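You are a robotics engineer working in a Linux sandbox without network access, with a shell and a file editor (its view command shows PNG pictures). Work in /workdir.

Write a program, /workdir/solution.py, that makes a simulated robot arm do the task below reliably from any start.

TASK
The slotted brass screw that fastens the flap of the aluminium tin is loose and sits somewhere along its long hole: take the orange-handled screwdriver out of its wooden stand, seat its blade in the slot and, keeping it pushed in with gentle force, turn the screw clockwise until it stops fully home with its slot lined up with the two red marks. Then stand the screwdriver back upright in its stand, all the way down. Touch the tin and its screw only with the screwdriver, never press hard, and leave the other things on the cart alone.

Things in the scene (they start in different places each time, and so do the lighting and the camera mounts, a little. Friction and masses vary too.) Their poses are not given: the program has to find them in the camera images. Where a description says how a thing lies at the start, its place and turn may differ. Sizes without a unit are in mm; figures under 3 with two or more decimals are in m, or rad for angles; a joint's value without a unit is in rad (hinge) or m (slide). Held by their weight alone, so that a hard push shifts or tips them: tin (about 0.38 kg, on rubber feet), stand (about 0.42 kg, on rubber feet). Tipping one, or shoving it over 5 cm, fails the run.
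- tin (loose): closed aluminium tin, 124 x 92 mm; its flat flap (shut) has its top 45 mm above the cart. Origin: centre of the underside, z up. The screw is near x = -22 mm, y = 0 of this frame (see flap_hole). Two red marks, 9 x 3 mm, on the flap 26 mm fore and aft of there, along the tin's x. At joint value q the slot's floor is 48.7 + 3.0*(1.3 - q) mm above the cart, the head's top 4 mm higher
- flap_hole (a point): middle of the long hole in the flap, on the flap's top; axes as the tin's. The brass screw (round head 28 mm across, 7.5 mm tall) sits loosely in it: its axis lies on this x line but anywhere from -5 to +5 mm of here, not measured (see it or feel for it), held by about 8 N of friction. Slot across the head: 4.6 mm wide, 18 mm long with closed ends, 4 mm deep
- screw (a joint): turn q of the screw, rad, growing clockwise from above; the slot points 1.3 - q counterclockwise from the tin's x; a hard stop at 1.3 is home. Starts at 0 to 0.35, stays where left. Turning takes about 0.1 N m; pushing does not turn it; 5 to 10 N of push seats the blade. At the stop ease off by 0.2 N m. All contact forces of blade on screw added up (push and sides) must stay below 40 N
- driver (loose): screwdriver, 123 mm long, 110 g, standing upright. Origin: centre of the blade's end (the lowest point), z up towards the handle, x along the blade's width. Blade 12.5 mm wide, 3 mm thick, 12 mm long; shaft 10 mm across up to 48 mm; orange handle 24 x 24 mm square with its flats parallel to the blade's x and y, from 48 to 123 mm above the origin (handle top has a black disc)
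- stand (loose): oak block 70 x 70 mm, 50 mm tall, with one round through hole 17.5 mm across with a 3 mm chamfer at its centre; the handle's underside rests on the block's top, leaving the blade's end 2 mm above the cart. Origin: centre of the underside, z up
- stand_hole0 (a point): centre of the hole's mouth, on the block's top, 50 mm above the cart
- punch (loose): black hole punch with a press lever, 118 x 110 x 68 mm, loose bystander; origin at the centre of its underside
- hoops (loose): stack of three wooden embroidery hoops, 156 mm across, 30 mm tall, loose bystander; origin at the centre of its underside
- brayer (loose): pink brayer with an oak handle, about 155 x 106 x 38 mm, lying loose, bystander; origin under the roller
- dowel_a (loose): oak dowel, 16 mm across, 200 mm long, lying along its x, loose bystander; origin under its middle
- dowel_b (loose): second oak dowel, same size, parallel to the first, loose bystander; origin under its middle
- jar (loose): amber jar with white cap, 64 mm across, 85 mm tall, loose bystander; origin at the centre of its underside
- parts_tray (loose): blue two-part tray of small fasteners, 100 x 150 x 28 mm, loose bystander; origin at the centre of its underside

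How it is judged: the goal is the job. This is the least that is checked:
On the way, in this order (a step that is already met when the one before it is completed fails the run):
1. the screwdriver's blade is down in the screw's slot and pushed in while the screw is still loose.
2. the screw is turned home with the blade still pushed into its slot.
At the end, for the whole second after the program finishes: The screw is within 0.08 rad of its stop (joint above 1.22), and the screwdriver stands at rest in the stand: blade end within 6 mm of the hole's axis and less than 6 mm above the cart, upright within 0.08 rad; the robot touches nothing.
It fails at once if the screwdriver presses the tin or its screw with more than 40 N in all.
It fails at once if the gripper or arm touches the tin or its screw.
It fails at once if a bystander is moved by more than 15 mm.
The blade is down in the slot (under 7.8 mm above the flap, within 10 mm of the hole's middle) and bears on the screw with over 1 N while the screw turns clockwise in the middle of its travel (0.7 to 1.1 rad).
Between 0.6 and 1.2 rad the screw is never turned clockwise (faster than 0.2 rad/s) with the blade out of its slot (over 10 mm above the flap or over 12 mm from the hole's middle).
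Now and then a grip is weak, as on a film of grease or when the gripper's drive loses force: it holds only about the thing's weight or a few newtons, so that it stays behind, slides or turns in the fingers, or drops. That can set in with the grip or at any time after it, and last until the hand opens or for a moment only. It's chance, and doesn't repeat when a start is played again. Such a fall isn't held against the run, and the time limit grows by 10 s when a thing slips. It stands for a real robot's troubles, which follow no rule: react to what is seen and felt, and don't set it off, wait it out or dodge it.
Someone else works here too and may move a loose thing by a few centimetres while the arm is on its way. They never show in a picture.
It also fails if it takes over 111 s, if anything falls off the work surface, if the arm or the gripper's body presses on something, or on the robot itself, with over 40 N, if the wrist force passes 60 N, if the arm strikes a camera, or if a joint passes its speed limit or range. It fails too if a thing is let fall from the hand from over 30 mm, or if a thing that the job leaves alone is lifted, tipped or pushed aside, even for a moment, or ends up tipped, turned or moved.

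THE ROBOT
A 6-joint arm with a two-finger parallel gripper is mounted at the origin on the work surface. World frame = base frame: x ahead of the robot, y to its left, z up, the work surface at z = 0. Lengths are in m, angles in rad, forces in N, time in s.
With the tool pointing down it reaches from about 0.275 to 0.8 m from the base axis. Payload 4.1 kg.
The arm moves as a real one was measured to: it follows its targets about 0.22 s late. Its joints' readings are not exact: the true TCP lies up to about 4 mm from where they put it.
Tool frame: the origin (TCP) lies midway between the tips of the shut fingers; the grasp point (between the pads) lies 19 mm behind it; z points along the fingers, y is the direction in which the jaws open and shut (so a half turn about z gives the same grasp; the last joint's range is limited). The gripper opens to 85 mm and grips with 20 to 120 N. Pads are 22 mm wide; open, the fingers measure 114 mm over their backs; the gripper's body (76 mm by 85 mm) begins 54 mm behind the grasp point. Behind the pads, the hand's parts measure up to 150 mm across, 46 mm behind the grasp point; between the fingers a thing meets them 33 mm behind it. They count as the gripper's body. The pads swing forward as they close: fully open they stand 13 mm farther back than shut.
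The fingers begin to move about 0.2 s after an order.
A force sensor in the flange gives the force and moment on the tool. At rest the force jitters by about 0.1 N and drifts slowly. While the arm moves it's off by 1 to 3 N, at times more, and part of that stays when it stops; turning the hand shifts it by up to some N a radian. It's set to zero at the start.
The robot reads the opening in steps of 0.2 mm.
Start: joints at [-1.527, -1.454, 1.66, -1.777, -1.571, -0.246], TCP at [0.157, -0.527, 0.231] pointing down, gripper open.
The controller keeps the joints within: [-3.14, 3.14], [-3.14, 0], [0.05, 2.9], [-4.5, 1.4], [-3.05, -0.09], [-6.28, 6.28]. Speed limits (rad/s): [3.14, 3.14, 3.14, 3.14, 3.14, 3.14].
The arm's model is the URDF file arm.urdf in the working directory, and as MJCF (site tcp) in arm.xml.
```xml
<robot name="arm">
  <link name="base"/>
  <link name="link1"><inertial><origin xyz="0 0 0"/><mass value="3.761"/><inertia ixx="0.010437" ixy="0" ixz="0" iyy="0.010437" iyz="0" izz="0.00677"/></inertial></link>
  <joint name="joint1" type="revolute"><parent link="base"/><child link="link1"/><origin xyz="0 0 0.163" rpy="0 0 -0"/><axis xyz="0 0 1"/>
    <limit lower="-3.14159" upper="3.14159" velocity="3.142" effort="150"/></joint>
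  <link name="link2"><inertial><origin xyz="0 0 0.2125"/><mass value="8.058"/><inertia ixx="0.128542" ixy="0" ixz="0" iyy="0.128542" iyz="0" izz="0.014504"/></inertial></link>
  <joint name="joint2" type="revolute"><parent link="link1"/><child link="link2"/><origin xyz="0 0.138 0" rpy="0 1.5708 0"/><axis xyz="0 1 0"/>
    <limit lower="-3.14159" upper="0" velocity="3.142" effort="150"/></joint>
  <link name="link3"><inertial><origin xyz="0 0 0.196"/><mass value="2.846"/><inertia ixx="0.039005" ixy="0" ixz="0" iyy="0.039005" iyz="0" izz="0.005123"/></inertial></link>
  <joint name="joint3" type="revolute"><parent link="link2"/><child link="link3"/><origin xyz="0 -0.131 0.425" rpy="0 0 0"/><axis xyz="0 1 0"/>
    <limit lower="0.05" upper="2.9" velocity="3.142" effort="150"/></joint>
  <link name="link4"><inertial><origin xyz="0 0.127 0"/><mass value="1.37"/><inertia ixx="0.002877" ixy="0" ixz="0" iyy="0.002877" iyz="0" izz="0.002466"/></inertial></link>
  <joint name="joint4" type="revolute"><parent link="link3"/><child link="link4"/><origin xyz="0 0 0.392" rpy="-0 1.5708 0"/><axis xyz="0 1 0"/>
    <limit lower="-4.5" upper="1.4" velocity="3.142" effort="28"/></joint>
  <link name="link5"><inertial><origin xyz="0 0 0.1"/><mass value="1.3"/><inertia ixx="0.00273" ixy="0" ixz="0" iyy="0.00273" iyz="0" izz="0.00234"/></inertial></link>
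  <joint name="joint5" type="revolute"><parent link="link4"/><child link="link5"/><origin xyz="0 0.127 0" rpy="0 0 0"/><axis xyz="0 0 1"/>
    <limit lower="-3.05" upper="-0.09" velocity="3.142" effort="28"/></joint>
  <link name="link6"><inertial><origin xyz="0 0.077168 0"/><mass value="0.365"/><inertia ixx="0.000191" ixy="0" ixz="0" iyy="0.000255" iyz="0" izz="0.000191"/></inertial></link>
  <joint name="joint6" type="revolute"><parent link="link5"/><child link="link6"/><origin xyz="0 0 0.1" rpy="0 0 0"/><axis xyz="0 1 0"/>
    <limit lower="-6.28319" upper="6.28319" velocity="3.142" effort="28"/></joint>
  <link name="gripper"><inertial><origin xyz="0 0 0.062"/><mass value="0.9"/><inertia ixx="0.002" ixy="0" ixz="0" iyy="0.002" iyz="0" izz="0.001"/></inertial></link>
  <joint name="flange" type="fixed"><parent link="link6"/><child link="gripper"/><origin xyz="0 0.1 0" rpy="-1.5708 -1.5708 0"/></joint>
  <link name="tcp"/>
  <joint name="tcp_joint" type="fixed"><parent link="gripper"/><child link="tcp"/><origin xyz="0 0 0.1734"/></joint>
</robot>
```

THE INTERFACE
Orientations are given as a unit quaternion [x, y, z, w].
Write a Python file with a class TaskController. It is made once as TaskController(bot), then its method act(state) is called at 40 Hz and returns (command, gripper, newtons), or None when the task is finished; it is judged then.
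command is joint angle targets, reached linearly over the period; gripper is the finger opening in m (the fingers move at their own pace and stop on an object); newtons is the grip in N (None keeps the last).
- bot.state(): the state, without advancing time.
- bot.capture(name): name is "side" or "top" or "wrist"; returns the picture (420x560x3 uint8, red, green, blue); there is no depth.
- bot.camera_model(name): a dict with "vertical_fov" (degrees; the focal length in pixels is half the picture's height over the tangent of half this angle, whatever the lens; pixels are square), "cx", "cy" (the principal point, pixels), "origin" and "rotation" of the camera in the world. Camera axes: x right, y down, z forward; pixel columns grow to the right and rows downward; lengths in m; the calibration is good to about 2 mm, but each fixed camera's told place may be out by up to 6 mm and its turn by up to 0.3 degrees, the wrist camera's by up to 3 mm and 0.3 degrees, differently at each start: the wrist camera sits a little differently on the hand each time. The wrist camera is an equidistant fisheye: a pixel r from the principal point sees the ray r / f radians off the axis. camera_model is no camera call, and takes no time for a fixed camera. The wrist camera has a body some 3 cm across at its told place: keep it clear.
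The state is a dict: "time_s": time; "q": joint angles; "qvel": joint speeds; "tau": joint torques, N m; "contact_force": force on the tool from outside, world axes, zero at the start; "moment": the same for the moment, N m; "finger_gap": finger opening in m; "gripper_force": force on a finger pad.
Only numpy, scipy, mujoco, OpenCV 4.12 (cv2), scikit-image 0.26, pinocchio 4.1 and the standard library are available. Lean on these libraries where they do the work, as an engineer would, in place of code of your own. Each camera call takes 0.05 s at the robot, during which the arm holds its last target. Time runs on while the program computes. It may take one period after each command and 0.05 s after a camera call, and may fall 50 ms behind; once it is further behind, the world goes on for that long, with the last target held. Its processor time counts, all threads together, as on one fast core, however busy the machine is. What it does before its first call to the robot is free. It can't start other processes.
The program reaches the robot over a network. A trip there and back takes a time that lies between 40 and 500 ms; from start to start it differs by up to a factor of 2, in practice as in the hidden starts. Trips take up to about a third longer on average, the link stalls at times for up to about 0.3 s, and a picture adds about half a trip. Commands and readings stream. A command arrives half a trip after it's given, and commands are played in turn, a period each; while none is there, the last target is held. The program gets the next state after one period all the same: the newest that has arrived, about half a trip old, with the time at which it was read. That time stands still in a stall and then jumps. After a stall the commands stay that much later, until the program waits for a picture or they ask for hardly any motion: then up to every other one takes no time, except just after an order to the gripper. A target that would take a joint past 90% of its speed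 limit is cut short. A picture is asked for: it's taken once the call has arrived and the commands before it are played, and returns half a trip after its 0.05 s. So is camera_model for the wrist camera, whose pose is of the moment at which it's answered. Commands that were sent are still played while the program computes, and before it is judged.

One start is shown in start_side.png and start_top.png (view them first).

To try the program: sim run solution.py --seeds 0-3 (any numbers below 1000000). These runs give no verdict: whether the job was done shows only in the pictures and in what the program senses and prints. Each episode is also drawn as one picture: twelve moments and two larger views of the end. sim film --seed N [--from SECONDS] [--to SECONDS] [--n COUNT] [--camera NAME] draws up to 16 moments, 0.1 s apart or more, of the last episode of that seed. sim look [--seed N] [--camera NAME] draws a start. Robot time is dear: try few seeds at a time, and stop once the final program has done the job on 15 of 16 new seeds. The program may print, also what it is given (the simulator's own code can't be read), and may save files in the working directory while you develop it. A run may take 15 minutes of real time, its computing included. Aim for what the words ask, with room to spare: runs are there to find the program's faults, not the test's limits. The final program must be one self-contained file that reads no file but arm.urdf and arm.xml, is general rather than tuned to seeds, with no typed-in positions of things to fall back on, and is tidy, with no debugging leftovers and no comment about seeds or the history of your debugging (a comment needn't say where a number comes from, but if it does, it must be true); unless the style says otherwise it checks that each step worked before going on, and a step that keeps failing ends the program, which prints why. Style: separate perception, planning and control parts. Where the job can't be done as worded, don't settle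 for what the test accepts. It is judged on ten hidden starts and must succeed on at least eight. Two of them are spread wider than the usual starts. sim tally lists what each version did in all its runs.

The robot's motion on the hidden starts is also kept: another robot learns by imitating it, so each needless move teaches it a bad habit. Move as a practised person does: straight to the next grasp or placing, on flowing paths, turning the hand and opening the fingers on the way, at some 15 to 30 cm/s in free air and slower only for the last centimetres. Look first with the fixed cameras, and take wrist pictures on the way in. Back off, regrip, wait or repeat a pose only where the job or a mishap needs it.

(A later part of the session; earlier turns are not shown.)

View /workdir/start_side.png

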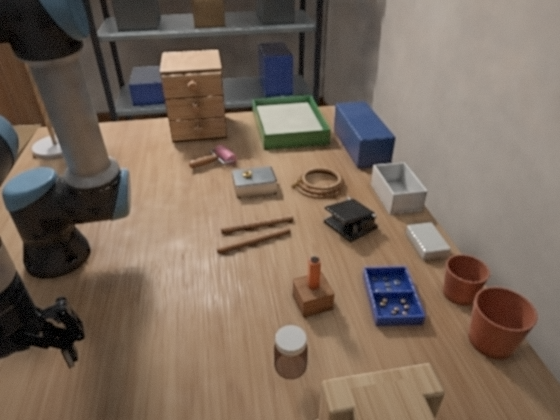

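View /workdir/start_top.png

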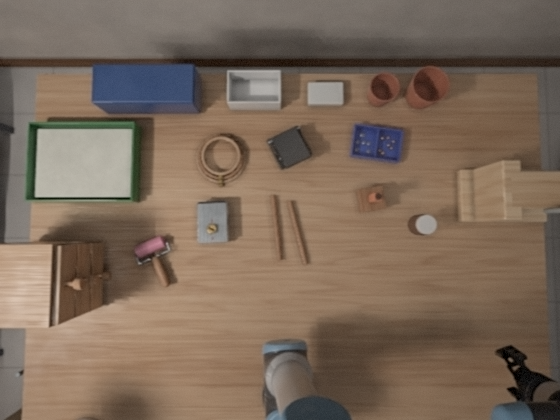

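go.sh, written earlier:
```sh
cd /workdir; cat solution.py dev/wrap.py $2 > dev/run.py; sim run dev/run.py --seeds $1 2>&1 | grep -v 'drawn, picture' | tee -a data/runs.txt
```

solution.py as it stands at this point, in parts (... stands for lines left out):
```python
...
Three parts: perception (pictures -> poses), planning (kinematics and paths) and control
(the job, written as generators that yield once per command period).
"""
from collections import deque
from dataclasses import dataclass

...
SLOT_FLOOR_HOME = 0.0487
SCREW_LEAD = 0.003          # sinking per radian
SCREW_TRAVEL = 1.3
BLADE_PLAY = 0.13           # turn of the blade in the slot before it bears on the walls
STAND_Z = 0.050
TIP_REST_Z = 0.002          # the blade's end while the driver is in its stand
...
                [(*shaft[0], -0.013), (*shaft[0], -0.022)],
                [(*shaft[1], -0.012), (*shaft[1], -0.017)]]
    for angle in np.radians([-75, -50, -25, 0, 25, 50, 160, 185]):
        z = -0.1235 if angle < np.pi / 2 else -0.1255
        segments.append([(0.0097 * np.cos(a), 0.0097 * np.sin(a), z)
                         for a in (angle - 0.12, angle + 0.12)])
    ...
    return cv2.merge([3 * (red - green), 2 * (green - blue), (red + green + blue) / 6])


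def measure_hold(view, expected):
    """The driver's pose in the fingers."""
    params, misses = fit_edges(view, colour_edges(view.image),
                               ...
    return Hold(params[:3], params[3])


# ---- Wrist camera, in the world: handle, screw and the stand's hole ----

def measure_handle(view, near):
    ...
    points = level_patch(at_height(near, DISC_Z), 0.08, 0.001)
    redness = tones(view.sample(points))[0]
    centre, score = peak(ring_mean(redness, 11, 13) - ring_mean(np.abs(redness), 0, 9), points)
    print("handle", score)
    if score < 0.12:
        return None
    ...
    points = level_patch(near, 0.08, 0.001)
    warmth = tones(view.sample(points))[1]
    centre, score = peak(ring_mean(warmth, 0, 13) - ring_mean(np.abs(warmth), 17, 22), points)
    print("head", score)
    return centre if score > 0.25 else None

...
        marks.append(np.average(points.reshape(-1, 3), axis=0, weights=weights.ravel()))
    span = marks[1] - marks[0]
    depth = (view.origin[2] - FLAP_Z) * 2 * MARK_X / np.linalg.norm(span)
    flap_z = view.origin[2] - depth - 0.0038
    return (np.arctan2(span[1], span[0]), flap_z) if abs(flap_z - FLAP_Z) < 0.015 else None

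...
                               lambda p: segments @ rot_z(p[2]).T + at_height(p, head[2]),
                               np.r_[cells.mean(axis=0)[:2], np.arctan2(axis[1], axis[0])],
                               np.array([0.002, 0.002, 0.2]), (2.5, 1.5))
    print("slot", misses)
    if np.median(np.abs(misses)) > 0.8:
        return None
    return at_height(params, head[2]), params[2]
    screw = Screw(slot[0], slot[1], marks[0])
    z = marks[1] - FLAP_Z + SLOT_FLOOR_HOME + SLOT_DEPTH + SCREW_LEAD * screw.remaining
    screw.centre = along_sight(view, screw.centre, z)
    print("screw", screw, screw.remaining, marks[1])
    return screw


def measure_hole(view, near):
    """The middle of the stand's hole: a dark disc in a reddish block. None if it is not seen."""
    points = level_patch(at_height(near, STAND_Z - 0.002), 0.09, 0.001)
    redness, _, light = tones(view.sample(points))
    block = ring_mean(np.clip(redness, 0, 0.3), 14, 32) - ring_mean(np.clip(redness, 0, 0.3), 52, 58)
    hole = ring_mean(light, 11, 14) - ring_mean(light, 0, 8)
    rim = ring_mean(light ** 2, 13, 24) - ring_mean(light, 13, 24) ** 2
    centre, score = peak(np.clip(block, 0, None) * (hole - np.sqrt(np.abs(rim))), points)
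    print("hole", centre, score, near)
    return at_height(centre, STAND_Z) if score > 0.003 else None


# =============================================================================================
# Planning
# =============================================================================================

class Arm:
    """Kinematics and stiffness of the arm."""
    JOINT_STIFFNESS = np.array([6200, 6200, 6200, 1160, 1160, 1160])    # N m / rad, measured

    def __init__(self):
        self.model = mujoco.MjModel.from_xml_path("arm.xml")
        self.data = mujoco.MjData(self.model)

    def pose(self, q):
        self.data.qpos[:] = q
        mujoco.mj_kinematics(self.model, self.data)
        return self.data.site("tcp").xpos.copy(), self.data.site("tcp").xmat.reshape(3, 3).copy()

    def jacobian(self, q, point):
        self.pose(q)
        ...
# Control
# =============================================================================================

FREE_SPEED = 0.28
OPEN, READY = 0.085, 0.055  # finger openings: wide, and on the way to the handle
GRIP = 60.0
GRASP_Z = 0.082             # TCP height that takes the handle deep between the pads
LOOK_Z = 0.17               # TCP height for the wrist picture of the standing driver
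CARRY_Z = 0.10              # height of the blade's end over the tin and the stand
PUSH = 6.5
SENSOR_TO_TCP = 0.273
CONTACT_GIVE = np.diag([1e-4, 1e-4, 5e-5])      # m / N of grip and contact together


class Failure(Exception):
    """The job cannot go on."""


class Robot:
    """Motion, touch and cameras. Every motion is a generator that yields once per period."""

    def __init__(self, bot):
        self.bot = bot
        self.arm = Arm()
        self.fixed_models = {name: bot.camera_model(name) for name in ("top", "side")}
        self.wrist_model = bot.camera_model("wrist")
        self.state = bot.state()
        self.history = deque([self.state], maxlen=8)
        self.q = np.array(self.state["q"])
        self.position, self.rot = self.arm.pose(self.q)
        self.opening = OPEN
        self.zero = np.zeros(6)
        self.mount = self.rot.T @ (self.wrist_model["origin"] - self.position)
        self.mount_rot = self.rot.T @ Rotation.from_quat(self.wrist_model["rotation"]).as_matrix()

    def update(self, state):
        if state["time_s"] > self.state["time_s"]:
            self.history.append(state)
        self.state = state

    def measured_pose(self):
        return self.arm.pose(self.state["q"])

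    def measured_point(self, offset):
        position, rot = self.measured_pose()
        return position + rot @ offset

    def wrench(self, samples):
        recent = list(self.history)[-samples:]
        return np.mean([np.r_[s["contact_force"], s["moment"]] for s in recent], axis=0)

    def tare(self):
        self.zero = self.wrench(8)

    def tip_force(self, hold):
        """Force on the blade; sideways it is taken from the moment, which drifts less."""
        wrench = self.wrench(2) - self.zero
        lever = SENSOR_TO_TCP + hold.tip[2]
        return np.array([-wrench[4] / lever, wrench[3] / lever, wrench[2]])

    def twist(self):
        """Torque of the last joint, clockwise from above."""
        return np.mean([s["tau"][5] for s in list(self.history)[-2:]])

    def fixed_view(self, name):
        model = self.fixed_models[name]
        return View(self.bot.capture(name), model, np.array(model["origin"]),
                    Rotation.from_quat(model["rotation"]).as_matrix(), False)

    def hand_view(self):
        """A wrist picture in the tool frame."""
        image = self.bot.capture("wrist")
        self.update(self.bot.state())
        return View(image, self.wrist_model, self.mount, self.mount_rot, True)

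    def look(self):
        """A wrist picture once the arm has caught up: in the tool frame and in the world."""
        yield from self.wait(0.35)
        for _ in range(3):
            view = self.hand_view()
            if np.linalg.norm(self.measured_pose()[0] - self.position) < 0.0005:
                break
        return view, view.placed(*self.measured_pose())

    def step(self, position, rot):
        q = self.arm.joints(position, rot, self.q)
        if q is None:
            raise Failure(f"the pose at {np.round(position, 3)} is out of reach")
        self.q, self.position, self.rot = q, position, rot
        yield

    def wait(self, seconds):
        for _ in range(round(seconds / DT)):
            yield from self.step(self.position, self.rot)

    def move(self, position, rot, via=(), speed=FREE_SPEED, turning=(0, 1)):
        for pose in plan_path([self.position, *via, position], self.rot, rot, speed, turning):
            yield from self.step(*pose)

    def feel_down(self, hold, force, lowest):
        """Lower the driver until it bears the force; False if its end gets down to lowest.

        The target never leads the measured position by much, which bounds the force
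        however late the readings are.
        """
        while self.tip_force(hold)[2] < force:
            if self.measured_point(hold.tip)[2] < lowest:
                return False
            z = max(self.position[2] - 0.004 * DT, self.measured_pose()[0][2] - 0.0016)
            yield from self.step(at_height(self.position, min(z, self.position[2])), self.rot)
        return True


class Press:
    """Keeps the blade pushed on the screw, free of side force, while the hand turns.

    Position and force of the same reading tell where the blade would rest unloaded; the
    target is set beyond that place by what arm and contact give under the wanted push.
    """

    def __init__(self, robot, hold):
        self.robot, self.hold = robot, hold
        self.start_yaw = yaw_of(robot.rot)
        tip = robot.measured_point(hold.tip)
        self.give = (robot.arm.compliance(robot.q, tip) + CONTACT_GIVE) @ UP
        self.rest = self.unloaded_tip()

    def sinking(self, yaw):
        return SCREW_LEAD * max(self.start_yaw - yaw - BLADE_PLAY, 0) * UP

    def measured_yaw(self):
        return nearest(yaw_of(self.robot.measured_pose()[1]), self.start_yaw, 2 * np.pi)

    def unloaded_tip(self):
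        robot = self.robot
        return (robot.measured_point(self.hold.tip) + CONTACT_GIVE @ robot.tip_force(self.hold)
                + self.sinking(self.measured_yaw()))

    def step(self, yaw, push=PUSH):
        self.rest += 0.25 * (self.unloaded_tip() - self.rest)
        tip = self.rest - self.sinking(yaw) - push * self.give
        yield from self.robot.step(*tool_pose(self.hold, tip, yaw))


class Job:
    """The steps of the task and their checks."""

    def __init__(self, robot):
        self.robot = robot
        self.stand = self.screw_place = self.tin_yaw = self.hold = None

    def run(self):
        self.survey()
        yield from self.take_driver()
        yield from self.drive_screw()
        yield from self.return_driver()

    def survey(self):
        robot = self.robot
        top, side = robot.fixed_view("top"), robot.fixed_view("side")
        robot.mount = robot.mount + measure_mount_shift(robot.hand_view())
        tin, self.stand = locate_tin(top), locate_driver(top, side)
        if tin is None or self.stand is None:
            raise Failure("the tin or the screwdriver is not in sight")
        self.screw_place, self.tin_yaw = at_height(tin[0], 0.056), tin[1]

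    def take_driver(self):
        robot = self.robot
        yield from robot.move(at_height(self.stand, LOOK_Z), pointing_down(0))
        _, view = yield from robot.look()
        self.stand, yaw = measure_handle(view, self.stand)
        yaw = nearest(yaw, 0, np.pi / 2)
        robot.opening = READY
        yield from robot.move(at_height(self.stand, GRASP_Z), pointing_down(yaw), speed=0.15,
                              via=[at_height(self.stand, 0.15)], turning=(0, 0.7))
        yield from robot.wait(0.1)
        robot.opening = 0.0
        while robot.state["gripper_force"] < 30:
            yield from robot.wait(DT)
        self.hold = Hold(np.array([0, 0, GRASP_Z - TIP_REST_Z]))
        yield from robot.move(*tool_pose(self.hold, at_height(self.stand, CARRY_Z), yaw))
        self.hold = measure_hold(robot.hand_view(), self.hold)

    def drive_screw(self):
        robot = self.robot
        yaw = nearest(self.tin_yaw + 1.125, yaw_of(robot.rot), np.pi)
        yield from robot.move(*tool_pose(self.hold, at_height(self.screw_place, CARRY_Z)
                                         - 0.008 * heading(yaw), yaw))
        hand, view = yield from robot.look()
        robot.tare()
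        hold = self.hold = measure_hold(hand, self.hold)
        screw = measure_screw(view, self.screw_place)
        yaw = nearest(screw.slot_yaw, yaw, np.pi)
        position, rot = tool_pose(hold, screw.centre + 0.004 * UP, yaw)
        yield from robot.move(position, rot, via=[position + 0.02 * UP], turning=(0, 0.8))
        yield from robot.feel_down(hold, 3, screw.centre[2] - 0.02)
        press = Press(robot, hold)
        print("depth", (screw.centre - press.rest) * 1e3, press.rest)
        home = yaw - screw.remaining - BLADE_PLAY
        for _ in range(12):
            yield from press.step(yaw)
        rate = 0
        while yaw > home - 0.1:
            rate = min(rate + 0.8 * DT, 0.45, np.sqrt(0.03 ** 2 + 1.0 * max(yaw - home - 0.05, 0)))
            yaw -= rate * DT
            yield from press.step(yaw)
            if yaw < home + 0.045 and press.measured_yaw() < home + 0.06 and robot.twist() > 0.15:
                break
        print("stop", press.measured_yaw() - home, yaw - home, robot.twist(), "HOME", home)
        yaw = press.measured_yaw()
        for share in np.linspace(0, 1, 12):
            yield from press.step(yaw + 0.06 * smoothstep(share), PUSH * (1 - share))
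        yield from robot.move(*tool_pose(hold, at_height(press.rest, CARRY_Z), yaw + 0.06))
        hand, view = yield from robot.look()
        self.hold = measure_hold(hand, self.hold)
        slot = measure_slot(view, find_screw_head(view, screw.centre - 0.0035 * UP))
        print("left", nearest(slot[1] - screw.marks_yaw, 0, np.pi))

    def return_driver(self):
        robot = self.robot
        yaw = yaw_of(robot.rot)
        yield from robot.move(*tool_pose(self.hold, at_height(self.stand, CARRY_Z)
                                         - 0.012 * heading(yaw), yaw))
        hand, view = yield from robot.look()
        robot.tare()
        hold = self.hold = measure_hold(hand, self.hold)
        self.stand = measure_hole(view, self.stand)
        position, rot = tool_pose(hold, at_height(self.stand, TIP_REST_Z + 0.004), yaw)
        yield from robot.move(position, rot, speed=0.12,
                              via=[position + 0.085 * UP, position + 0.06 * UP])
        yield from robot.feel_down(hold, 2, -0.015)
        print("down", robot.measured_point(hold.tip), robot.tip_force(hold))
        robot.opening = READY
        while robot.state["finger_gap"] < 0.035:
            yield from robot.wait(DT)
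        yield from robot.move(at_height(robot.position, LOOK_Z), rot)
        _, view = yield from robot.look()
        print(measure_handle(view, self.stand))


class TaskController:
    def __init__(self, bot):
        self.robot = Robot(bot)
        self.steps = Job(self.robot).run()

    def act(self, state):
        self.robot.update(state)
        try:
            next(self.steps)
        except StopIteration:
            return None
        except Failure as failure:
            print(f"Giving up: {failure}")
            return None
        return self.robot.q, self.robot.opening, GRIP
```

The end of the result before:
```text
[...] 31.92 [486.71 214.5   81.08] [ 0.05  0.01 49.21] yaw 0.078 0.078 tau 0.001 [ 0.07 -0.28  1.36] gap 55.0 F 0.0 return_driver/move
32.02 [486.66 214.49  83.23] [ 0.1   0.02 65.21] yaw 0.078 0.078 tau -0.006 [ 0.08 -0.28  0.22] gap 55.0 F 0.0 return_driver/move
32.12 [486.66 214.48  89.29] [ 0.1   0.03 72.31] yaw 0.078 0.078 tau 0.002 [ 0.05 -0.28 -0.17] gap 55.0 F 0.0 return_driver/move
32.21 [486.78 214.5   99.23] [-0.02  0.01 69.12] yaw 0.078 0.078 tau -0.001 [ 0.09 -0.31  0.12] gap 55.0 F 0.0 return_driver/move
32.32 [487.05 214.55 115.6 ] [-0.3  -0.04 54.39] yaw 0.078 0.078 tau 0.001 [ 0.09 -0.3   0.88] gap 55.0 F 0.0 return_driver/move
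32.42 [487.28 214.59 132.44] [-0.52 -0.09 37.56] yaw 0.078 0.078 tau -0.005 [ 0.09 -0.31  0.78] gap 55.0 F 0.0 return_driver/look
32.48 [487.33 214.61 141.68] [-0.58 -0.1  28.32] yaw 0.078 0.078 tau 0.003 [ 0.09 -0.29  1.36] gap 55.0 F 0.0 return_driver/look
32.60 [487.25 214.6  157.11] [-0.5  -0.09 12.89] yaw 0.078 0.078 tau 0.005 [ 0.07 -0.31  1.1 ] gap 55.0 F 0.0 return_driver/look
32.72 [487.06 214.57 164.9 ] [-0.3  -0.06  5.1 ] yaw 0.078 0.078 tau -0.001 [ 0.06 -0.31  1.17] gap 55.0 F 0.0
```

```bash
cd /workdir; python3 - <<'E'
s=open('solution.py').read()
s=s.replace("BLADE_PLAY = 0.13           # turn of the blade in the slot before it bears on the walls","BLADE_PLAY = 0.235          # turn of the blade in the slot before the screw follows, measured")
s=s.replace("from collections import deque","from collections import Counter, deque")
s=s.replace("z = -0.1235 if angle < np.pi / 2 else -0.1255","z = -0.124 if angle < np.pi / 2 else -0.126")
a=s.index("def measure_hold("); b=s.index("# ---- Wrist camera, in the world")
s=s[:a]+'''def search_hold(view):
    """A rough pose of a driver that has slid or turned in the fingers, from its orange face."""
    face = [(0.012, y, z) for y in (-0.007, 0.007) for z in np.linspace(-0.052, -0.119, 8)]
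    ends = ([(0.012, y, -0.043) for y in (-0.007, 0.007)]
            + [(0.006, y, -0.126) for y in (-0.003, 0.003)])
    flanks = [(0.012, y, z) for y in (-0.015, 0.016) for z in (-0.054, -0.065, -0.1, -0.115)]
    slides, shifts = np.meshgrid(np.arange(0.066, 0.125, 0.002), np.arange(-0.012, 0.013, 0.002))
    red, green, _ = cv2.split(view.image.astype(np.float32))
    orange = np.clip((red - green) / (red + 25), 0.15, 0.3)
    best_score, best = -np.inf, None
    for pitch in np.arange(-1.1, 1.11, 0.05):
        rot = rot_y(pitch)
        tips = np.stack([shifts, 0 * shifts, slides + 0.019], axis=-1) @ rot.T - 0.019 * UP
        inside, beyond, beside = (view.sample(tips[..., None, :] + np.array(part) @ rot.T,
                                              orange).mean(axis=-1) for part in (face, ends, flanks))
        tip, score = peak(2 * inside - beyond - beside - 0.005 * abs(pitch), tips)
        if score > best_score:
            best_score, best = score, Hold(tip, pitch)
    return best


def measure_hold(view, expected):
    """The driver's pose in the fingers, or None if its outline fits nowhere."""
    layer = colour_edges(view.image)

    def fit(guess, spread):
        params, misses = fit_edges(view, layer, lambda p: held_outline(p, view.origin),
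                                   np.r_[guess.tip, guess.pitch], np.array(spread), (8, 4, 2))
        print("hold", params * 1e3, np.median(np.abs(misses)), np.mean(np.abs(misses)))  # DEV
        return np.mean(np.abs(misses)), Hold(params[:3], params[3])

    miss, hold = fit(expected, (0.004, 0.004, 0.004, 0.01))
    if miss > 0.6:
        other_miss, other = fit(search_hold(view), (0.01, 0.002, 0.01, 0.1))
        if other_miss < miss:
            miss, hold = other_miss, other
    return hold if miss < 1.0 else None


def measure_blade_turn(view, hold):
    """0 if the blade's width lies along the tool's x, a quarter turn if along its y.

    The square handle does not tell. Either way the blade covers a spot of the picture that
    it leaves free the other way; the spot that differs more from its surroundings decides.
    """
    layer = np.log(view.image.astype(np.float32) + 8)

    def colours(xs, ys):
        spots = level_grid(np.array(xs), np.array(ys), 0.0) @ rot_y(hold.pitch).T + hold.tip
        return view.sample(spots, layer).reshape(-1, 3)

    flanks = np.r_[-0.0105:-0.0079:0.0005, 0.008:0.0106:0.0005]
    around = np.r_[colours(np.r_[-0.002:0.009:0.0007], flanks),
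                   colours(np.r_[0.004:0.009:0.0007], np.r_[-0.007:-0.0034:0.0007, 0.0035:0.0071:0.0007])]
    metric = np.linalg.inv(np.cov(around.T) + 1e-4 * np.eye(3))

    def difference(samples):
        offset = samples.mean(axis=0) - around.mean(axis=0)
        return np.sqrt(offset @ metric @ offset)

    edge_on = difference(colours(np.r_[0.003:0.0051:0.0005], np.r_[-0.0008:0.0009:0.0004]))
    face_on = np.mean([difference(colours(np.r_[-0.001:0.0006:0.0005], side * np.r_[0.004:0.0056:0.0005]))
                       for side in (-1, 1)])
    print("blade", edge_on, face_on)  # DEV
    return 0.0 if edge_on > face_on else np.pi / 2


'''+s[b:]
for l in ('print("handle", score)','print("head", score)','print("screw", screw, screw.remaining, marks[1])'): s=s.replace(l,l+"  # DEV")
s=s.replace('    print("slot", misses)\n','').replace("depth - 0.0038","depth - 0.003")
a=s.index("def measure_hole("); b=s.index("# ====",a)
s=s[:a]+'''def measure_hole(view, near):
    """The middle of the stand's hole: a dark disc amid a reddish square block. Or None."""
    points = level_patch(at_height(near, STAND_Z - 0.002), 0.09, 0.001)
    redness, _, light = tones(view.sample(points))
    redness = np.clip(redness, 0, 0.3)
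    block = ring_mean(redness, 14, 32) - ring_mean(redness, 52, 58)
    hole = ring_mean(light, 11, 14) - ring_mean(light, 0, 8)
    clutter = np.sqrt(np.abs(ring_mean(light ** 2, 13, 24) - ring_mean(light, 13, 24) ** 2))
    centre, score = peak(np.clip(block, 0.01, None) * (hole - clutter), points)
    centre = at_height(centre, STAND_Z)

    sides = np.array([[(0.035, -0.028, 0), (0.035, 0.028, 0)] @ rot_z(yaw).T
                      for yaw in np.arange(120) * np.pi / 60]) + centre
    contrast = edge_profiles(np.log(view.image.astype(np.float32) + 8), view.project(sides),
                             np.arange(-3, 3.1))[0].max(axis=1)
    third_best_side = np.sort(contrast.reshape(4, 30), axis=0)[1].max()
    print("hole", centre, score, third_best_side, near)  # DEV
    return centre if score > 0.003 and third_best_side > 0.1 else None


def behind_driver(view, tip, axis, point, radius):
    """Whether the held driver hides any of a disc from the wrist camera."""
    outline = view.project(tip + np.linspace(0, 0.12, 25)[:, None] * axis)
    widths = np.where(np.arange(25) < 9, 10, 30)
    size = np.linalg.norm(view.project(point + radius * view.rot[:, 0]) - view.project(point))
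    return np.any(np.linalg.norm(outline - view.project(point), axis=1) < widths + size)


'''+s[b:]
s=s[:s.index("FREE_SPEED = 0.28")]+'''FREE_SPEED = 0.28
OPEN, READY = 0.085, 0.055  # finger openings: wide, and on the way to the handle
GRIP = 60.0
GRASP_Z = 0.082             # TCP height that takes the handle deep between the pads
LOOK_Z = 0.17               # TCP height for the wrist picture of the standing driver
CARRY_Z = 0.103             # height of the blade's end over the tin and the stand
PUSH = 6.5
SENSOR_TO_TCP = 0.273
CONTACT_GIVE = np.diag([1e-4, 1e-4, 5e-5])      # m / N of grip and contact together
TRIES = 4


class Failure(Exception):
    """The job cannot go on."""


class Setback(Exception):
    """A step did not work and may be tried again."""


class Dropped(Setback):
    """The driver is no longer between the fingers."""


class Robot:
    """Motion, touch and cameras. Every motion is a generator that yields once per period."""

    def __init__(self, bot):
        self.bot = bot
        self.arm = Arm()
        self.fixed_models = {name: bot.camera_model(name) for name in ("top", "side")}
        self.wrist_model = bot.camera_model("wrist")
        self.state = bot.state()
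        self.history = deque([self.state], maxlen=40)
        self.q = np.array(self.state["q"])
        self.position, self.rot = self.arm.pose(self.q)
        self.opening = OPEN
        self.holding = False
        self.zero = np.zeros(6)
        self.mount = self.rot.T @ (self.wrist_model["origin"] - self.position)
        self.mount_rot = self.rot.T @ Rotation.from_quat(self.wrist_model["rotation"]).as_matrix()

    # ---- Senses ----

    def update(self, state):
        if state["time_s"] > self.state["time_s"]:
            self.history.append(state)
        self.state = state

    def recent(self, key, samples):
        return np.array([state[key] for state in list(self.history)[-samples:]])

    def measured_pose(self):
        return self.arm.pose(self.state["q"])

    def measured_tip(self, hold):
        position, rot = self.measured_pose()
        return position + rot @ hold.tip

    def wrench(self, samples):
        return np.r_[self.recent("contact_force", samples).mean(axis=0),
                     self.recent("moment", samples).mean(axis=0)]

    def tare(self):
        self.zero = self.wrench(1)

    def tip_force(self, hold):
        """Force on the blade; sideways it is taken from the moment, which drifts less."""
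        wrench = self.wrench(2) - self.zero
        lever = SENSOR_TO_TCP + hold.tip[2]
        return np.array([-wrench[4] / lever, wrench[3] / lever, wrench[2]])

    def grip_weak(self):
        return self.state["gripper_force"] < GRIP / 3

    def check_holding(self):
        if self.holding and self.state["finger_gap"] < 0.018:
            self.holding = False
            raise Dropped("the screwdriver slipped out of the fingers")

    def fixed_view(self, name):
        model = self.fixed_models[name]
        return View(self.bot.capture(name), model, np.array(model["origin"]),
                    Rotation.from_quat(model["rotation"]).as_matrix(), False)

    def hand_view(self):
        """A wrist picture in the tool frame."""
        image = self.bot.capture("wrist")
        self.update(self.bot.state())
        self.check_holding()
        return View(image, self.wrist_model, self.mount, self.mount_rot, True)

    def look(self):
        """A wrist picture once the arm has caught up: in the tool frame and in the world."""
        yield from self.wait(0.35)
        for _ in range(3):
            view = self.hand_view()
            if np.linalg.norm(self.measured_pose()[0] - self.position) < 0.0006:
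                break
        return view, view.placed(*self.measured_pose())

    # ---- Motion ----

    def step(self, position, rot):
        self.check_holding()
        q = self.arm.joints(position, rot, self.q)
        if q is None:
            raise Failure(f"the pose at {np.round(position, 3)} is out of reach")
        self.q, self.position, self.rot = q, position, rot
        yield

    def wait(self, seconds, until=None):
        for _ in range(round(seconds / DT)):
            if until is not None and until():
                return
            yield from self.step(self.position, self.rot)

    def move(self, position, rot, via=(), speed=FREE_SPEED, turning=(0, 1), until=None):
        """Follow a smooth path to the pose; False if the condition until cut it short."""
        for pose in plan_path([self.position, *via, position], self.rot, rot, speed, turning):
            if until is not None and until():
                return False
            yield from self.step(*pose)
        return True

    def feel_down(self, hold, force, lowest):
        """Lower the driver until it bears the force; False if its end gets down to lowest.

        The target never leads the measured position by much, which bounds the force
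        however late the readings are.
        """
        while self.tip_force(hold)[2] < force:
            if self.measured_tip(hold)[2] < lowest:
                return False
            z = max(self.position[2] - 0.005 * DT, self.measured_pose()[0][2] - 0.0016)
            yield from self.step(at_height(self.position, min(z, self.position[2])), self.rot)
        yield from self.step(at_height(self.position, self.measured_pose()[0][2]), self.rot)
        return True

    def release(self, opening):
        self.holding = False
        self.opening = opening
        yield from self.wait(2.0, until=lambda: self.state["finger_gap"] > min(opening - 0.003, 0.035))

    def grip(self):
        """Close on the handle; a grip that comes out weak is opened and taken anew."""
        for opening in (0.036, 0.045, READY):
            self.opening = 0.0
            yield from self.wait(2.0, until=lambda: not self.grip_weak() or (
                self.recent("finger_gap", 6).max() < 0.026))
            if not 0.021 < self.state["finger_gap"] < 0.027:
                break
            if not self.grip_weak():
                self.holding = True
                return
            yield from self.release(opening)
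        yield from self.release(READY)
        raise Dropped("the fingers got no firm hold of the handle")


class Press:
    """Keeps the blade pushed on the screw, free of side force, while the hand turns.

    Position and force of the same reading tell where the blade would rest unloaded; the
    target is set beyond that place by what arm and contact give under the wanted push.
    """

    def __init__(self, robot, hold, bite_yaw):
        self.robot, self.hold, self.bite_yaw = robot, hold, bite_yaw
        self.yaw = nearest(yaw_of(robot.rot), bite_yaw, 2 * np.pi)
        tip = robot.measured_tip(hold)
        self.give = (robot.arm.compliance(robot.q, tip) + CONTACT_GIVE) @ UP
        self.rest = self.unloaded_tip()
        self.start_z = self.rest[2]

    def sinking(self, yaw):
        return SCREW_LEAD * max(self.bite_yaw - yaw, 0) * UP

    def measured_yaw(self):
        return nearest(yaw_of(self.robot.measured_pose()[1]), self.yaw, 2 * np.pi)

    def unloaded_tip(self):
        return (self.robot.measured_tip(self.hold) + CONTACT_GIVE @ self.robot.tip_force(self.hold)
                + self.sinking(self.measured_yaw()))

    def slipping(self):
        """Whether the grip has gone weak or the handle gives way between the pads."""
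        return self.robot.grip_weak() or self.rest[2] < self.start_z - 0.001

    def step(self, yaw, push=PUSH):
        self.yaw = yaw
        self.rest += 0.25 * (self.unloaded_tip() - self.rest)
        tip = self.rest - self.sinking(yaw) - push * self.give
        yield from self.robot.step(*tool_pose(self.hold, tip, yaw))

    def ease_off(self):
        """Take the torque off, then the push."""
        yaw = self.measured_yaw()
        for share in np.linspace(0, 1, 12):
            yield from self.step(yaw + 0.1 * smoothstep(share), PUSH * (1 - share))


class Job:
    """The steps of the task, their checks, and the choice of the next step."""

    def __init__(self, robot):
        self.robot = robot
        self.stand = None           # a point on the axis of the stand's hole
        self.rest_z = TIP_REST_Z    # where the arm finds the blade's end when it is in the stand
        self.screw = None
        self.hold = None
        self.blade_turn = 0.0
        self.fit_for_work = False   # whether the present hold is good enough to drive the screw
        self.lost_at = None
        self.screw_home = False

    def run(self):
        self.survey()
        setbacks = Counter()
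        verdict = None
        while step := self.next_step(work=not self.screw_home and verdict is None):
            try:
                yield from step()
            except Setback as setback:
                print(f"{step.__name__}: {setback}")
                if isinstance(setback, Dropped):
                    self.hold, self.lost_at = None, self.robot.measured_pose()[0]
                setbacks[step] += 1
                if setbacks[step] >= TRIES:
                    verdict = f"{step.__name__} keeps failing: {setback}"
                    if step != self.drive_screw:
                        break
        if verdict:
            raise Failure(verdict)
        print("The screw is home and the screwdriver is back in its stand.")

    def next_step(self, work):
        if self.lost_at is not None:
            return self.find_driver
        if self.hold is None:
            return self.take_driver if work else None
        return self.drive_screw if work and self.fit_for_work else self.return_driver

    def survey(self):
        robot = self.robot
        robot.mount = robot.mount + measure_mount_shift(robot.hand_view())
        for _ in range(TRIES):
            top, side = robot.fixed_view("top"), robot.fixed_view("side")
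            tin, self.stand = locate_tin(top), locate_driver(top, side)
            if tin is not None and self.stand is not None:
                self.screw = Screw(at_height(tin[0], 0.056), tin[1] + 1.125, tin[1])
                return
        raise Failure("the fixed cameras do not show the tin and the screwdriver")

    # ---- The driver in the hand ----

    def see_hold(self, view):
        """Measure how the driver sits in the fingers, and judge whether that will do."""
        hold = measure_hold(view, self.hold)
        if hold is None:
            self.fit_for_work = False
            raise Setback("cannot make out the screwdriver in the fingers")
        self.hold = hold
        if abs(hold.pitch) > 0.06 or abs(hold.tip[0]) > 0.007 or hold.tip[2] > 0.094:
            self.fit_for_work = False

    def need_working_hold(self):
        if not self.fit_for_work:
            raise Setback("the screwdriver has slipped in the fingers")

    def driver_pose(self, tip, yaw):
        return tool_pose(self.hold, tip, yaw)

    def rise(self):
        """Lift the blade straight up to the carrying height."""
        robot = self.robot
        rise = CARRY_Z - (robot.position + robot.rot @ self.hold.tip)[2]
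        if rise > 0.01:
            yield from robot.move(robot.position + rise * UP, robot.rot)

    def look_past_driver(self, target, yaw, measure):
        """Carry the driver to just short of the target and take a wrist picture of both.

        measure(view) gives a finding and its place. If the target has been moved behind
        the driver, look again from farther back.
        """
        robot = self.robot
        yield from self.rise()
        for back in (0.02, 0.06):
            yield from robot.move(*self.driver_pose(
                at_height(target, CARRY_Z) - back * heading(yaw), yaw))
            hand, view = yield from robot.look()
            robot.tare()
            self.see_hold(hand)
            finding, place = measure(view)
            axis = -robot.rot @ rot_y(self.hold.pitch) @ UP
            if place is not None and not behind_driver(view, robot.measured_tip(self.hold), axis,
                                                       place, 0.011):
                return finding
        raise Setback("the wrist camera does not show the target")

    # ---- Taking the driver ----

    def take_driver(self):
        robot = self.robot
        yaw = nearest(0, yaw_of(robot.rot), np.pi) if robot.opening < OPEN else 0.0
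        yield from robot.move(at_height(self.stand, LOOK_Z), pointing_down(0))
        _, view = yield from robot.look()
        handle = measure_handle(view, self.stand)
        if handle is None:
            raise Dropped("the screwdriver is not where it was")
        self.stand, yaw = handle[0], nearest(handle[1], 0, np.pi / 2)
        robot.opening = READY
        yield from robot.move(at_height(self.stand, GRASP_Z), pointing_down(yaw), speed=0.15,
                              via=[at_height(self.stand, 0.15)], turning=(0, 0.7))
        yield from robot.wait(0.1)
        yield from robot.grip()
        self.hold, self.fit_for_work = Hold((GRASP_Z - TIP_REST_Z) * UP), True
        clear = at_height(self.stand, GRASP_Z + CARRY_Z - TIP_REST_Z)
        lifted = yield from robot.move(clear - 0.008 * heading(yaw), robot.rot, until=robot.grip_weak,
                                       via=[clear - 0.04 * UP, clear - 0.01 * UP])
        if not lifted:
            self.fit_for_work = False
            raise Setback("the grip went weak")
        view = robot.hand_view()
        self.see_hold(view)
        self.need_working_hold()
        self.rest_z = np.clip(GRASP_Z - self.hold.tip[2], TIP_REST_Z - 0.002, TIP_REST_Z + 0.006)
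        self.blade_turn = measure_blade_turn(view, self.hold)

    # ---- Driving the screw ----

    def drive_screw(self):
        robot = self.robot

        def measure(view):
            screw = measure_screw(view, self.screw.centre)
            return screw, screw and screw.centre

        yaw = nearest(self.screw.slot_yaw + self.blade_turn, yaw_of(robot.rot) + 0.6, np.pi)
        self.screw = yield from self.look_past_driver(self.screw.centre, yaw, measure)
        self.need_working_hold()
        yaw = nearest(self.screw.slot_yaw + self.blade_turn, yaw, np.pi)
        yield from self.seat_blade(yaw)
        yield from self.turn_home(yaw)
        yield from self.confirm_home()

    def seat_blade(self, yaw):
        """Set the blade down in the slot; if it lands on the head, try a little to each side."""
        robot = self.robot
        top = self.screw.centre[2]
        across = heading(self.screw.slot_yaw + np.pi / 2)
        was_weak = robot.grip_weak()
        for offset in (0, 0.0013, -0.0013, 0.0026, -0.0026, 0):
            position, rot = self.driver_pose(
                at_height(self.screw.centre, top + 0.003) + offset * across, yaw)
            via = at_height(position, (position[2] + robot.position[2]) / 2)
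            if robot.position[2] < position[2]:
                via = at_height(robot.position, position[2] + 0.002)
            if not (yield from robot.move(position, rot, via=[via], turning=(0, 0.8),
                                          until=lambda: robot.grip_weak() != was_weak)):
                raise Setback("the grip changed on the way to the slot")
            yield from robot.feel_down(self.hold, 3.0, top - 0.018)
            if robot.grip_weak() or robot.measured_tip(self.hold)[2] < top - SLOT_DEPTH - 0.003:
                yield from self.regrip_on_screw()
                was_weak = False
            z = robot.measured_tip(self.hold)[2]
            print("depth", (self.screw.centre[2] - z) * 1e3, robot.tip_force(self.hold))  # DEV
            if z < top - 0.0018:
                return
            top = max(top, z)
        self.blade_turn = np.pi / 2 - self.blade_turn
        raise Setback("the blade does not go into the slot")

    def regrip_on_screw(self):
        """With the driver standing on the screw between the pads, open a little and close."""
        robot = self.robot
        print("The grip is slipping: taking it anew.")
        yield from robot.release(0.034)
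        yield from robot.grip()
        self.see_hold(robot.hand_view())
        self.need_working_hold()
        yield from robot.feel_down(self.hold, 3.0, robot.measured_tip(self.hold)[2] - 0.004)

    def turn_home(self, yaw):
        """Turn briskly to just short of the marks, then gently until the stop is felt."""
        bite = yaw - BLADE_PLAY
        home = bite - self.screw.remaining
        for _ in range(TRIES):
            press = Press(self.robot, self.hold, bite)
            outcome = yield from self.turn_until_stop(press, home)
            yield from press.ease_off()
            if outcome == "stop" and not self.robot.grip_weak():
                return
            if outcome == "free":
                raise Setback("the blade turns without taking the screw to its stop")
            yield from self.regrip_on_screw()
        raise Setback("the grip keeps slipping on the screw")

    def turn_until_stop(self, press, home):
        robot = self.robot
        for _ in range(6):
            yield from press.step(press.yaw)
        rate, moments = 0.0, deque(maxlen=24)
        while press.measured_yaw() > home - 0.12:
            if press.slipping():
                return "slip"
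            to_go = max(press.yaw - home - 0.035, 0)
            rate = min(rate + 0.8 * DT, 0.45, np.sqrt(0.03 ** 2 + to_go))
            yield from press.step(press.yaw - rate * DT)
            moments.append(robot.wrench(3)[5])
            if press.measured_yaw() < home + 0.1 and moments[-1] > np.median(moments) + 0.045:
                print("stop", press.measured_yaw() - home, press.yaw - home, robot.state["time_s"])  # DEV
                return "stop"
        return "free"

    def confirm_home(self):
        """Lift the blade off and see that the slot lines up with the marks."""
        robot = self.robot
        yield from self.rise()
        hand, view = yield from robot.look()
        head = find_screw_head(view, self.screw.centre - SCREW_LEAD * self.screw.remaining * UP)
        slot = None if head is None else measure_slot(view, head)
        if slot is None:
            raise Setback("cannot see the slot after the turn")
        self.screw.centre, self.screw.slot_yaw = slot
        print("left", self.screw.remaining)  # DEV
        if self.screw.remaining > 0.05:
            raise Setback("the slot is still short of the marks")
        self.screw_home = True
        self.see_hold(hand)

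    # ---- Standing the driver back ----

    def return_driver(self):
        robot = self.robot
        tip = robot.position + robot.rot @ self.hold.tip
        if tip[2] < STAND_Z + 0.02 and np.linalg.norm((tip - self.stand)[:2]) < 0.01:
            hand, _ = yield from robot.look()
            self.see_hold(hand)
            tip = robot.measured_tip(self.hold)
        if tip[2] > STAND_Z - 0.005 or np.linalg.norm((tip - self.stand)[:2]) > 0.01:
            yield from self.enter_stand()
        elif tip[2] > self.rest_z + 0.006:
            yield from robot.move(robot.position - (tip[2] - self.rest_z - 0.005) * UP, robot.rot,
                                  speed=0.08)
        yield from robot.feel_down(self.hold, 2.0, self.rest_z - 0.008)
        print("down", robot.measured_tip(self.hold), self.rest_z, robot.tip_force(self.hold))  # DEV
        if robot.measured_tip(self.hold)[2] > self.rest_z + 0.007:
            yield from self.rise()
            raise Setback("the screwdriver does not go all the way down")
        yield from robot.release(READY)
        self.hold = None
        yield from robot.move(at_height(robot.position, LOOK_Z), robot.rot)
        if self.screw_home:
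            _, view = yield from robot.look()
            handle = measure_handle(view, self.stand)
            print("final", handle and handle[0] - self.stand)  # DEV
            if handle is None or np.linalg.norm((handle[0] - self.stand)[:2]) > 0.01:
                raise Dropped("the screwdriver does not stand in its hole")

    def enter_stand(self):
        """Find the hole again and bring the driver down it until the handle nearly rests."""
        robot = self.robot
        yaw = yaw_of(robot.rot)
        self.stand = yield from self.look_past_driver(
            self.stand, yaw, lambda view: (measure_hole(view, self.stand),) * 2)
        was_weak = robot.grip_weak()
        margin = 0.0025 if self.fit_for_work else 0.006
        position, rot = self.driver_pose(at_height(self.stand, self.rest_z + margin), yaw)
        if not (yield from robot.move(position, rot, speed=0.15,
                                      via=[position + z * UP for z in (0.085, 0.07, 0.04)],
                                      until=lambda: robot.grip_weak() != was_weak)):
            raise Setback("the grip changed on the way into the stand")

    # ---- After a drop ----

    def find_driver(self):
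        robot = self.robot
        robot.opening = OPEN
        yield from robot.move(at_height(robot.position, max(robot.position[2], LOOK_Z)), robot.rot)
        yield from robot.move(at_height(self.stand, LOOK_Z), pointing_down(0))
        _, view = yield from robot.look()
        handle = measure_handle(view, self.stand)
        if handle is None:
            robot.fixed_view("top")
            raise Failure("the screwdriver has fallen")
        self.stand, self.lost_at = handle[0], None


class TaskController:
    def __init__(self, bot):
        self.robot = Robot(bot)
        self.steps = Job(self.robot).run()

    def act(self, state):
        self.robot.update(state)
        try:
            next(self.steps)
        except StopIteration:
            return None
        except Failure as failure:
            print(f"Giving up: {failure}")
            return None
        return self.robot.q, self.robot.opening, GRIP
'''
s=s.replace("        yaw = nearest(0, yaw_of(robot.rot), np.pi) if robot.opening < OPEN else 0.0\n","")
open('solution.py','w').write(s)
E
cat > dev/flat.py <<'E'

_mh=measure_handle; _n=nearest
def nearest(a,r,p):
    v=_n(a,r,p)
    return v+(np.pi/2 if v<0 else -np.pi/2) if p==np.pi/2 else v
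E
bash dev/go.sh 8-11
```

```text
seed 8: ran (61.28 s)
  peaks (forces smoothed over 0.04 s; joint_speed as a share of its limit): {'wrist_N': 14.01, 'joint_speed': 0.51}; upsets: ['tin was moved 16 mm at 10.0 s']
  printed:
    ID ced5
    handle 0.23855129
    hold [-0.9279 -0.4867 81.1109  4.5474] 0.29312627579383654 0.4336364572679702
    blade 3.5002456781932425 1.6320746931126646
    hold [-0.3532 -0.537  80.8901  7.6211] 0.11374225505799403 0.28287269876106774
    head 0.4426437
    screw Screw(centre=array([0.5506, 0.1522, 0.0553]), slot_yaw=np.float64(1.2629689613425616), marks_yaw=np.float64(0.2413778502482234)) 1.021591111094338 0.04456639763646547
    depth 0.45881379209693207 [-1.0439 -0.0805  3.9155]
    depth 0.6140667628363461 [-2.155  -0.2592  6.7359]
    depth 0.44881163005806857 [-0.9879 -0.0621  3.8037]
    depth 0.5051350277934102 [-1.6574 -0.1621  4.3945]
    depth 0.43820950885793686 [-0.9278 -0.0566  3.4794]
    depth 0.6059351357834697 [-1.8554 -0.1907  5.2816]
    drive_screw: the blade does not go into the slot
    hold [ 0.0175  0.1254 78.3807 -3.9906] 0.16313939292189666 0.44464238981621357
    head 0.4426713
    screw Screw(centre=array([0.5599, 0.1648, 0.0551]), slot_yaw=np.float64(1.2539184180788832), marks_yaw=np.float64(0.24644548199761296)) 1.0074729360812702 0.04436866207369028
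    depth -2.1302822842551445 [-0.9281 -0.2521  4.8064]
    depth -2.0271626432627476 [-1.9491 -0.3584  6.3126]
    depth -2.1402571129569283 [-0.9398 -0.2835  4.6105]
    depth -2.07822022293494 [-1.9466 -0.3872  6.1071]
    depth -2.178195764816107 [-0.9229 -0.2366  4.2201]
    depth -2.2294762997068784 [-1.4118 -0.2712  3.9405]
    drive_screw: the blade does not go into the slot
    hold [-0.4646 -0.5682 81.2864  9.2085] 0.1463105141449821 0.1885142142462714
    head 0.42314953
    screw Screw(centre=array([0.5598, 0.1652, 0.0568]), slot_yaw=np.float64(1.254730168707127), marks_yaw=np.float64(0.24882200408932148)) 1.0059081646178054 0.04612467888655558
    depth 6.307046514267778 [-1.2756 -0.0932  4.7089]
    drive_screw: the blade turns without taking the screw to its stop
    hold [-0.4825 -0.581  81.6731 11.9201] 0.09822607188046567 0.26117062082971193
    head 0.43213058
    screw Screw(centre=array([0.5664, 0.1666, 0.053 ]), slot_yaw=np.float64(-2.9229735425137116), marks_yaw=np.float64(0.20737893414480596)) 0.01124017693127577 0.04529688523455977
    depth 2.0504158637871943 [-0.5504  0.0299  3.6887]
    drive_screw: the blade turns without taking the screw to its stop
    hold [-0.3904 -0.5247 80.9413  7.6311] 0.09185547058330096 0.1840488964845667
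    hole [ 0.5502 -0.1784  0.05  ] 0.044863544 0.31636962 [ 0.5512 -0.1794  0.126 ]
    down [ 0.5504 -0.1785  0.0012] 0.0008890636919347134 [0.2349 0.0667 4.6369]
    Giving up: drive_screw keeps failing: the blade turns without taking the screw to its stop
seed 9: ran (70.28 s)
  peaks (forces smoothed over 0.04 s; joint_speed as a share of its limit): {'wrist_N': 18.31, 'joint_speed': 0.51}; upsets: ['tin was moved 22 mm at 10.7 s']
  printed:
    ID ab4e
    handle 0.15563153
    hold [ 0.242  -0.3491 80.0908 10.3084] 0.17781613152710202 0.25085700311010295
    blade 8.72451361435873 3.3838408003866522
    hold [ 0.1234 -0.313  80.2921 10.5353] 0.1358153167808918 0.18429287525373875
    head 0.36047173
    screw Screw(centre=array([ 0.5881, -0.2111,  0.056 ]), slot_yaw=np.float64(1.1816050236290585), marks_yaw=np.float64(0.23022371255161886)) 0.9513813110774394 0.045450016823353256
    depth 4.519822565357434 [-0.9455  0.4899  3.8129]
    drive_screw: the blade turns without taking the screw to its stop
    hold [ 0.226  -0.3125 80.2704 11.5062] 0.17879925050189144 0.3134782593799263
    head 0.3659303
    screw Screw(centre=array([ 0.5867, -0.2105,  0.0532]), slot_yaw=np.float64(-2.9643967000858207), marks_yaw=np.float64(0.18409736482050582)) -0.0069014113165333235 0.045554982584501524
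    depth 4.664474472873367 [-1.0411  0.6795  4.3538]
    drive_screw: the blade turns without taking the screw to its stop
    hold [ 0.1368 -0.3903 80.2757 10.408 ] 0.141536759420682 0.2741563679600501
    head 0.36170048
    screw Screw(centre=array([ 0.5853, -0.2109,  0.0541]), slot_yaw=np.float64(-2.994033349493683), marks_yaw=np.float64(0.14658832105140226)) 0.0009709830447079959 0.04635962143162775
    depth 5.501151035627802 [-1.0066  1.2353  4.3394]
    drive_screw: the blade turns without taking the screw to its stop
    hold [ 0.2409 -0.3194 80.1586 10.3151] 0.15724983244964344 0.2262365561594546
    head 0.35867164
    screw Screw(centre=array([ 0.5835, -0.2106,  0.0493]), slot_yaw=np.float64(-3.085940508458753), marks_yaw=np.float64(0.10019383467038803)) -0.04454168953934756 0.04177455935197821
    depth 0.637676675076429 [-0.7515  0.7131  4.3169]
    depth 0.8609574204365839 [-2.5891  1.8112 10.3937]
    depth 0.5849052350881956 [-0.6023  0.2612  3.3566]
    depth 0.8553493768622827 [-2.5032  1.445  10.3082]
    depth -0.8019768060168464 [-0.3383  5.068   2.9379]
    depth 0.6000623236969288 [-0.6733  0.4289  3.7656]
    drive_screw: the blade does not go into the slot
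    hold [ 0.0831 -0.332  80.4972 11.7243] 0.15655662214863741 0.27432226825512196
    hole [0.486  0.2148 0.05  ] 0.037924524 0.37015486 [0.484  0.2148 0.126 ]
    down [0.486  0.2148 0.0017] 0.0019092079922786165 [-1.1977 -0.2548  4.658 ]
    Giving up: drive_screw keeps failing: the blade does not go into the slot
seed 10: ran (70.75 s, 0.09 s of it while the program computed)
  peaks (forces smoothed over 0.04 s; joint_speed as a share of its limit): {'wrist_N': 14.82, 'joint_speed': 0.51}
  printed:
    ID 4bf7
    handle 0.28381062
    hold [-1.0579 -0.4342 81.0699  4.1379] 0.2432590453571001 0.32535248507587194
    blade 7.41301468364091 3.472655953550843
    hold [-0.975  -0.4249 80.8632  3.8088] 0.1749603264575127 0.24234899501898832
    head 0.503805
    screw Screw(centre=array([0.4379, 0.1064, 0.0567]), slot_yaw=np.float64(-2.403309018727761), marks_yaw=np.float64(2.8695608583592245)) 1.0103154300926005 0.04594253208263255
    depth 5.601120141781088 [-1.0051  0.1176  4.8961]
    drive_screw: the blade turns without taking the screw to its stop
    hold [-0.9086 -0.3772 80.8194  4.0905] 0.19223676457623495 0.29188100617226315
    head 0.49256122
    screw Screw(centre=array([0.4374, 0.1063, 0.0533]), slot_yaw=np.float64(2.830034255477858), marks_yaw=np.float64(2.831313859328167)) -0.001279603850309119 0.04564047260552123
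    depth 5.2828049691298204 [-0.8851 -0.139   4.7116]
    drive_screw: the blade turns without taking the screw to its stop
    hold [-1.3578 -0.3938 81.3967  4.6767] 0.1955399713738383 0.266296834729183
    head 0.49181825
    screw Screw(centre=array([0.4369, 0.1068, 0.0524]), slot_yaw=np.float64(2.7892151418735405), marks_yaw=np.float64(2.7899607335759153)) -0.0007455917023748704 0.04472799847734871
    depth 4.929385602799166 [-0.9765 -0.1148  4.4038]
    drive_screw: the blade turns without taking the screw to its stop
    hold [-1.4023 -0.4064 81.2728  3.5626] 0.17850274057948717 0.2797694627285452
    head 0.49024025
    screw Screw(centre=array([0.4367, 0.1071, 0.0526]), slot_yaw=np.float64(2.729141542730107), marks_yaw=np.float64(2.746629633909257)) -0.017488091179150178 0.044992467301593064
    depth 5.077600899210152 [-1.4578 -0.1078  5.5978]
    drive_screw: the blade turns without taking the screw to its stop
    hold [-1.1989 -0.4625 81.0265  3.1899] 0.19551265470657503 0.19450661458921936
    hole [ 0.65  -0.204  0.05 ] 0.06085127 0.4937305 [ 0.649 -0.202  0.126]
    down [ 0.65   -0.204   0.0013] 0.0009301433139216747 [-1.6001  0.7064  4.6312]
    Giving up: drive_screw keeps failing: the blade turns without taking the screw to its stop
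seed 11: ran (80.97 s, 0.14 s of it while the program computed)
  peaks (forces smoothed over 0.04 s; joint_speed as a share of its limit): {'wrist_N': 13.43, 'joint_speed': 0.51}
  printed:
    ID 9bc2
    handle 0.27154988
    hold [-0.7865 -0.4829 81.2078  4.8469] 0.16522404887300035 0.2999469137848124
    blade 8.154955165358421 3.5641838088759794
    hold [-0.8602 -0.4103 81.0437  3.4046] 0.22643097494953818 0.2968951788594361
    head 0.46722296
    screw Screw(centre=array([0.511 , 0.1336, 0.0562]), slot_yaw=np.float64(0.8822940671516047), marks_yaw=np.float64(2.769273586991973)) 1.2546131337494248 0.04468989177563654
    depth 4.562572870734541 [-1.882   0.8894  4.1147]
    drive_screw: the blade turns without taking the screw to its stop
    hold [-0.4556 -0.5517 80.9477  6.2157] 0.13254259280757064 0.44773392284918145
    head 0.45671368
    screw Screw(centre=array([0.5094, 0.1338, 0.0522]), slot_yaw=np.float64(2.7205671278125885), marks_yaw=np.float64(2.72419318201893)) -0.0036260542063413226 0.044500668735359905
    depth 0.7123298715895482 [-0.6201 -0.0821  3.6291]
    depth 0.5246217447541224 [-1.0551 -0.1481  4.3179]
    depth 0.7480151775785676 [-2.5235 -0.2234  8.471 ]
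    depth 0.4679092609957136 [-1.1771 -0.2394  4.6352]
    depth 0.6649841096744297 [-3.154  -0.4332  9.7893]
    depth 4.329267388489266 [-0.1888  1.3283  4.579 ]
    drive_screw: the blade turns without taking the screw to its stop
    hold [-0.8157 -0.3428 81.2321  5.3206] 0.30457740192243754 0.5271526406719063
    head 0.47843686
    screw Screw(centre=array([0.5076, 0.1344, 0.0535]), slot_yaw=np.float64(2.634726091726872), marks_yaw=np.float64(2.6811546861806423)) -0.046428594453770344 0.04591841130437835
    depth 2.289358693591717 [-0.4946 -0.0537  3.1516]
    The grip is slipping: taking it anew.
    hold [-0.9465 -0.5921 83.4716 17.0943] 0.2322221120249547 0.29421067628686937
    drive_screw: the blade turns without taking the screw to its stop
    hold [-1.2603 -0.4114 83.9364 17.3855] 0.21681120991443598 0.29203926636312594
    head 0.46226817
    screw Screw(centre=array([0.5051, 0.1359, 0.0542]), slot_yaw=np.float64(2.658307587663515), marks_yaw=np.float64(2.6383922239259103)) 0.019915363737604608 0.04642361795963912
    The grip is slipping: taking it anew.
    hold [-0.9455 -0.5608 83.5718 30.8211] 0.20876153697084787 0.28928320621707737
    depth 6.610243139020907 [-0.4109  0.3974  3.8636]
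    drive_screw: the blade turns without taking the screw to its stop
    hold [-0.9418 -0.5668 83.8586 32.2111] 0.12835465255444695 0.2957088190175922
    hole [ 0.6336 -0.1384  0.05  ] 0.09208737 0.5678302 [ 0.6326 -0.1364  0.126 ]
    down [ 0.6335 -0.1382  0.0008] 0.0007921655088496266 [-1.713   1.5461  4.6514]
    Giving up: drive_screw keeps failing: the blade turns without taking the screw to its stop
4 run
```

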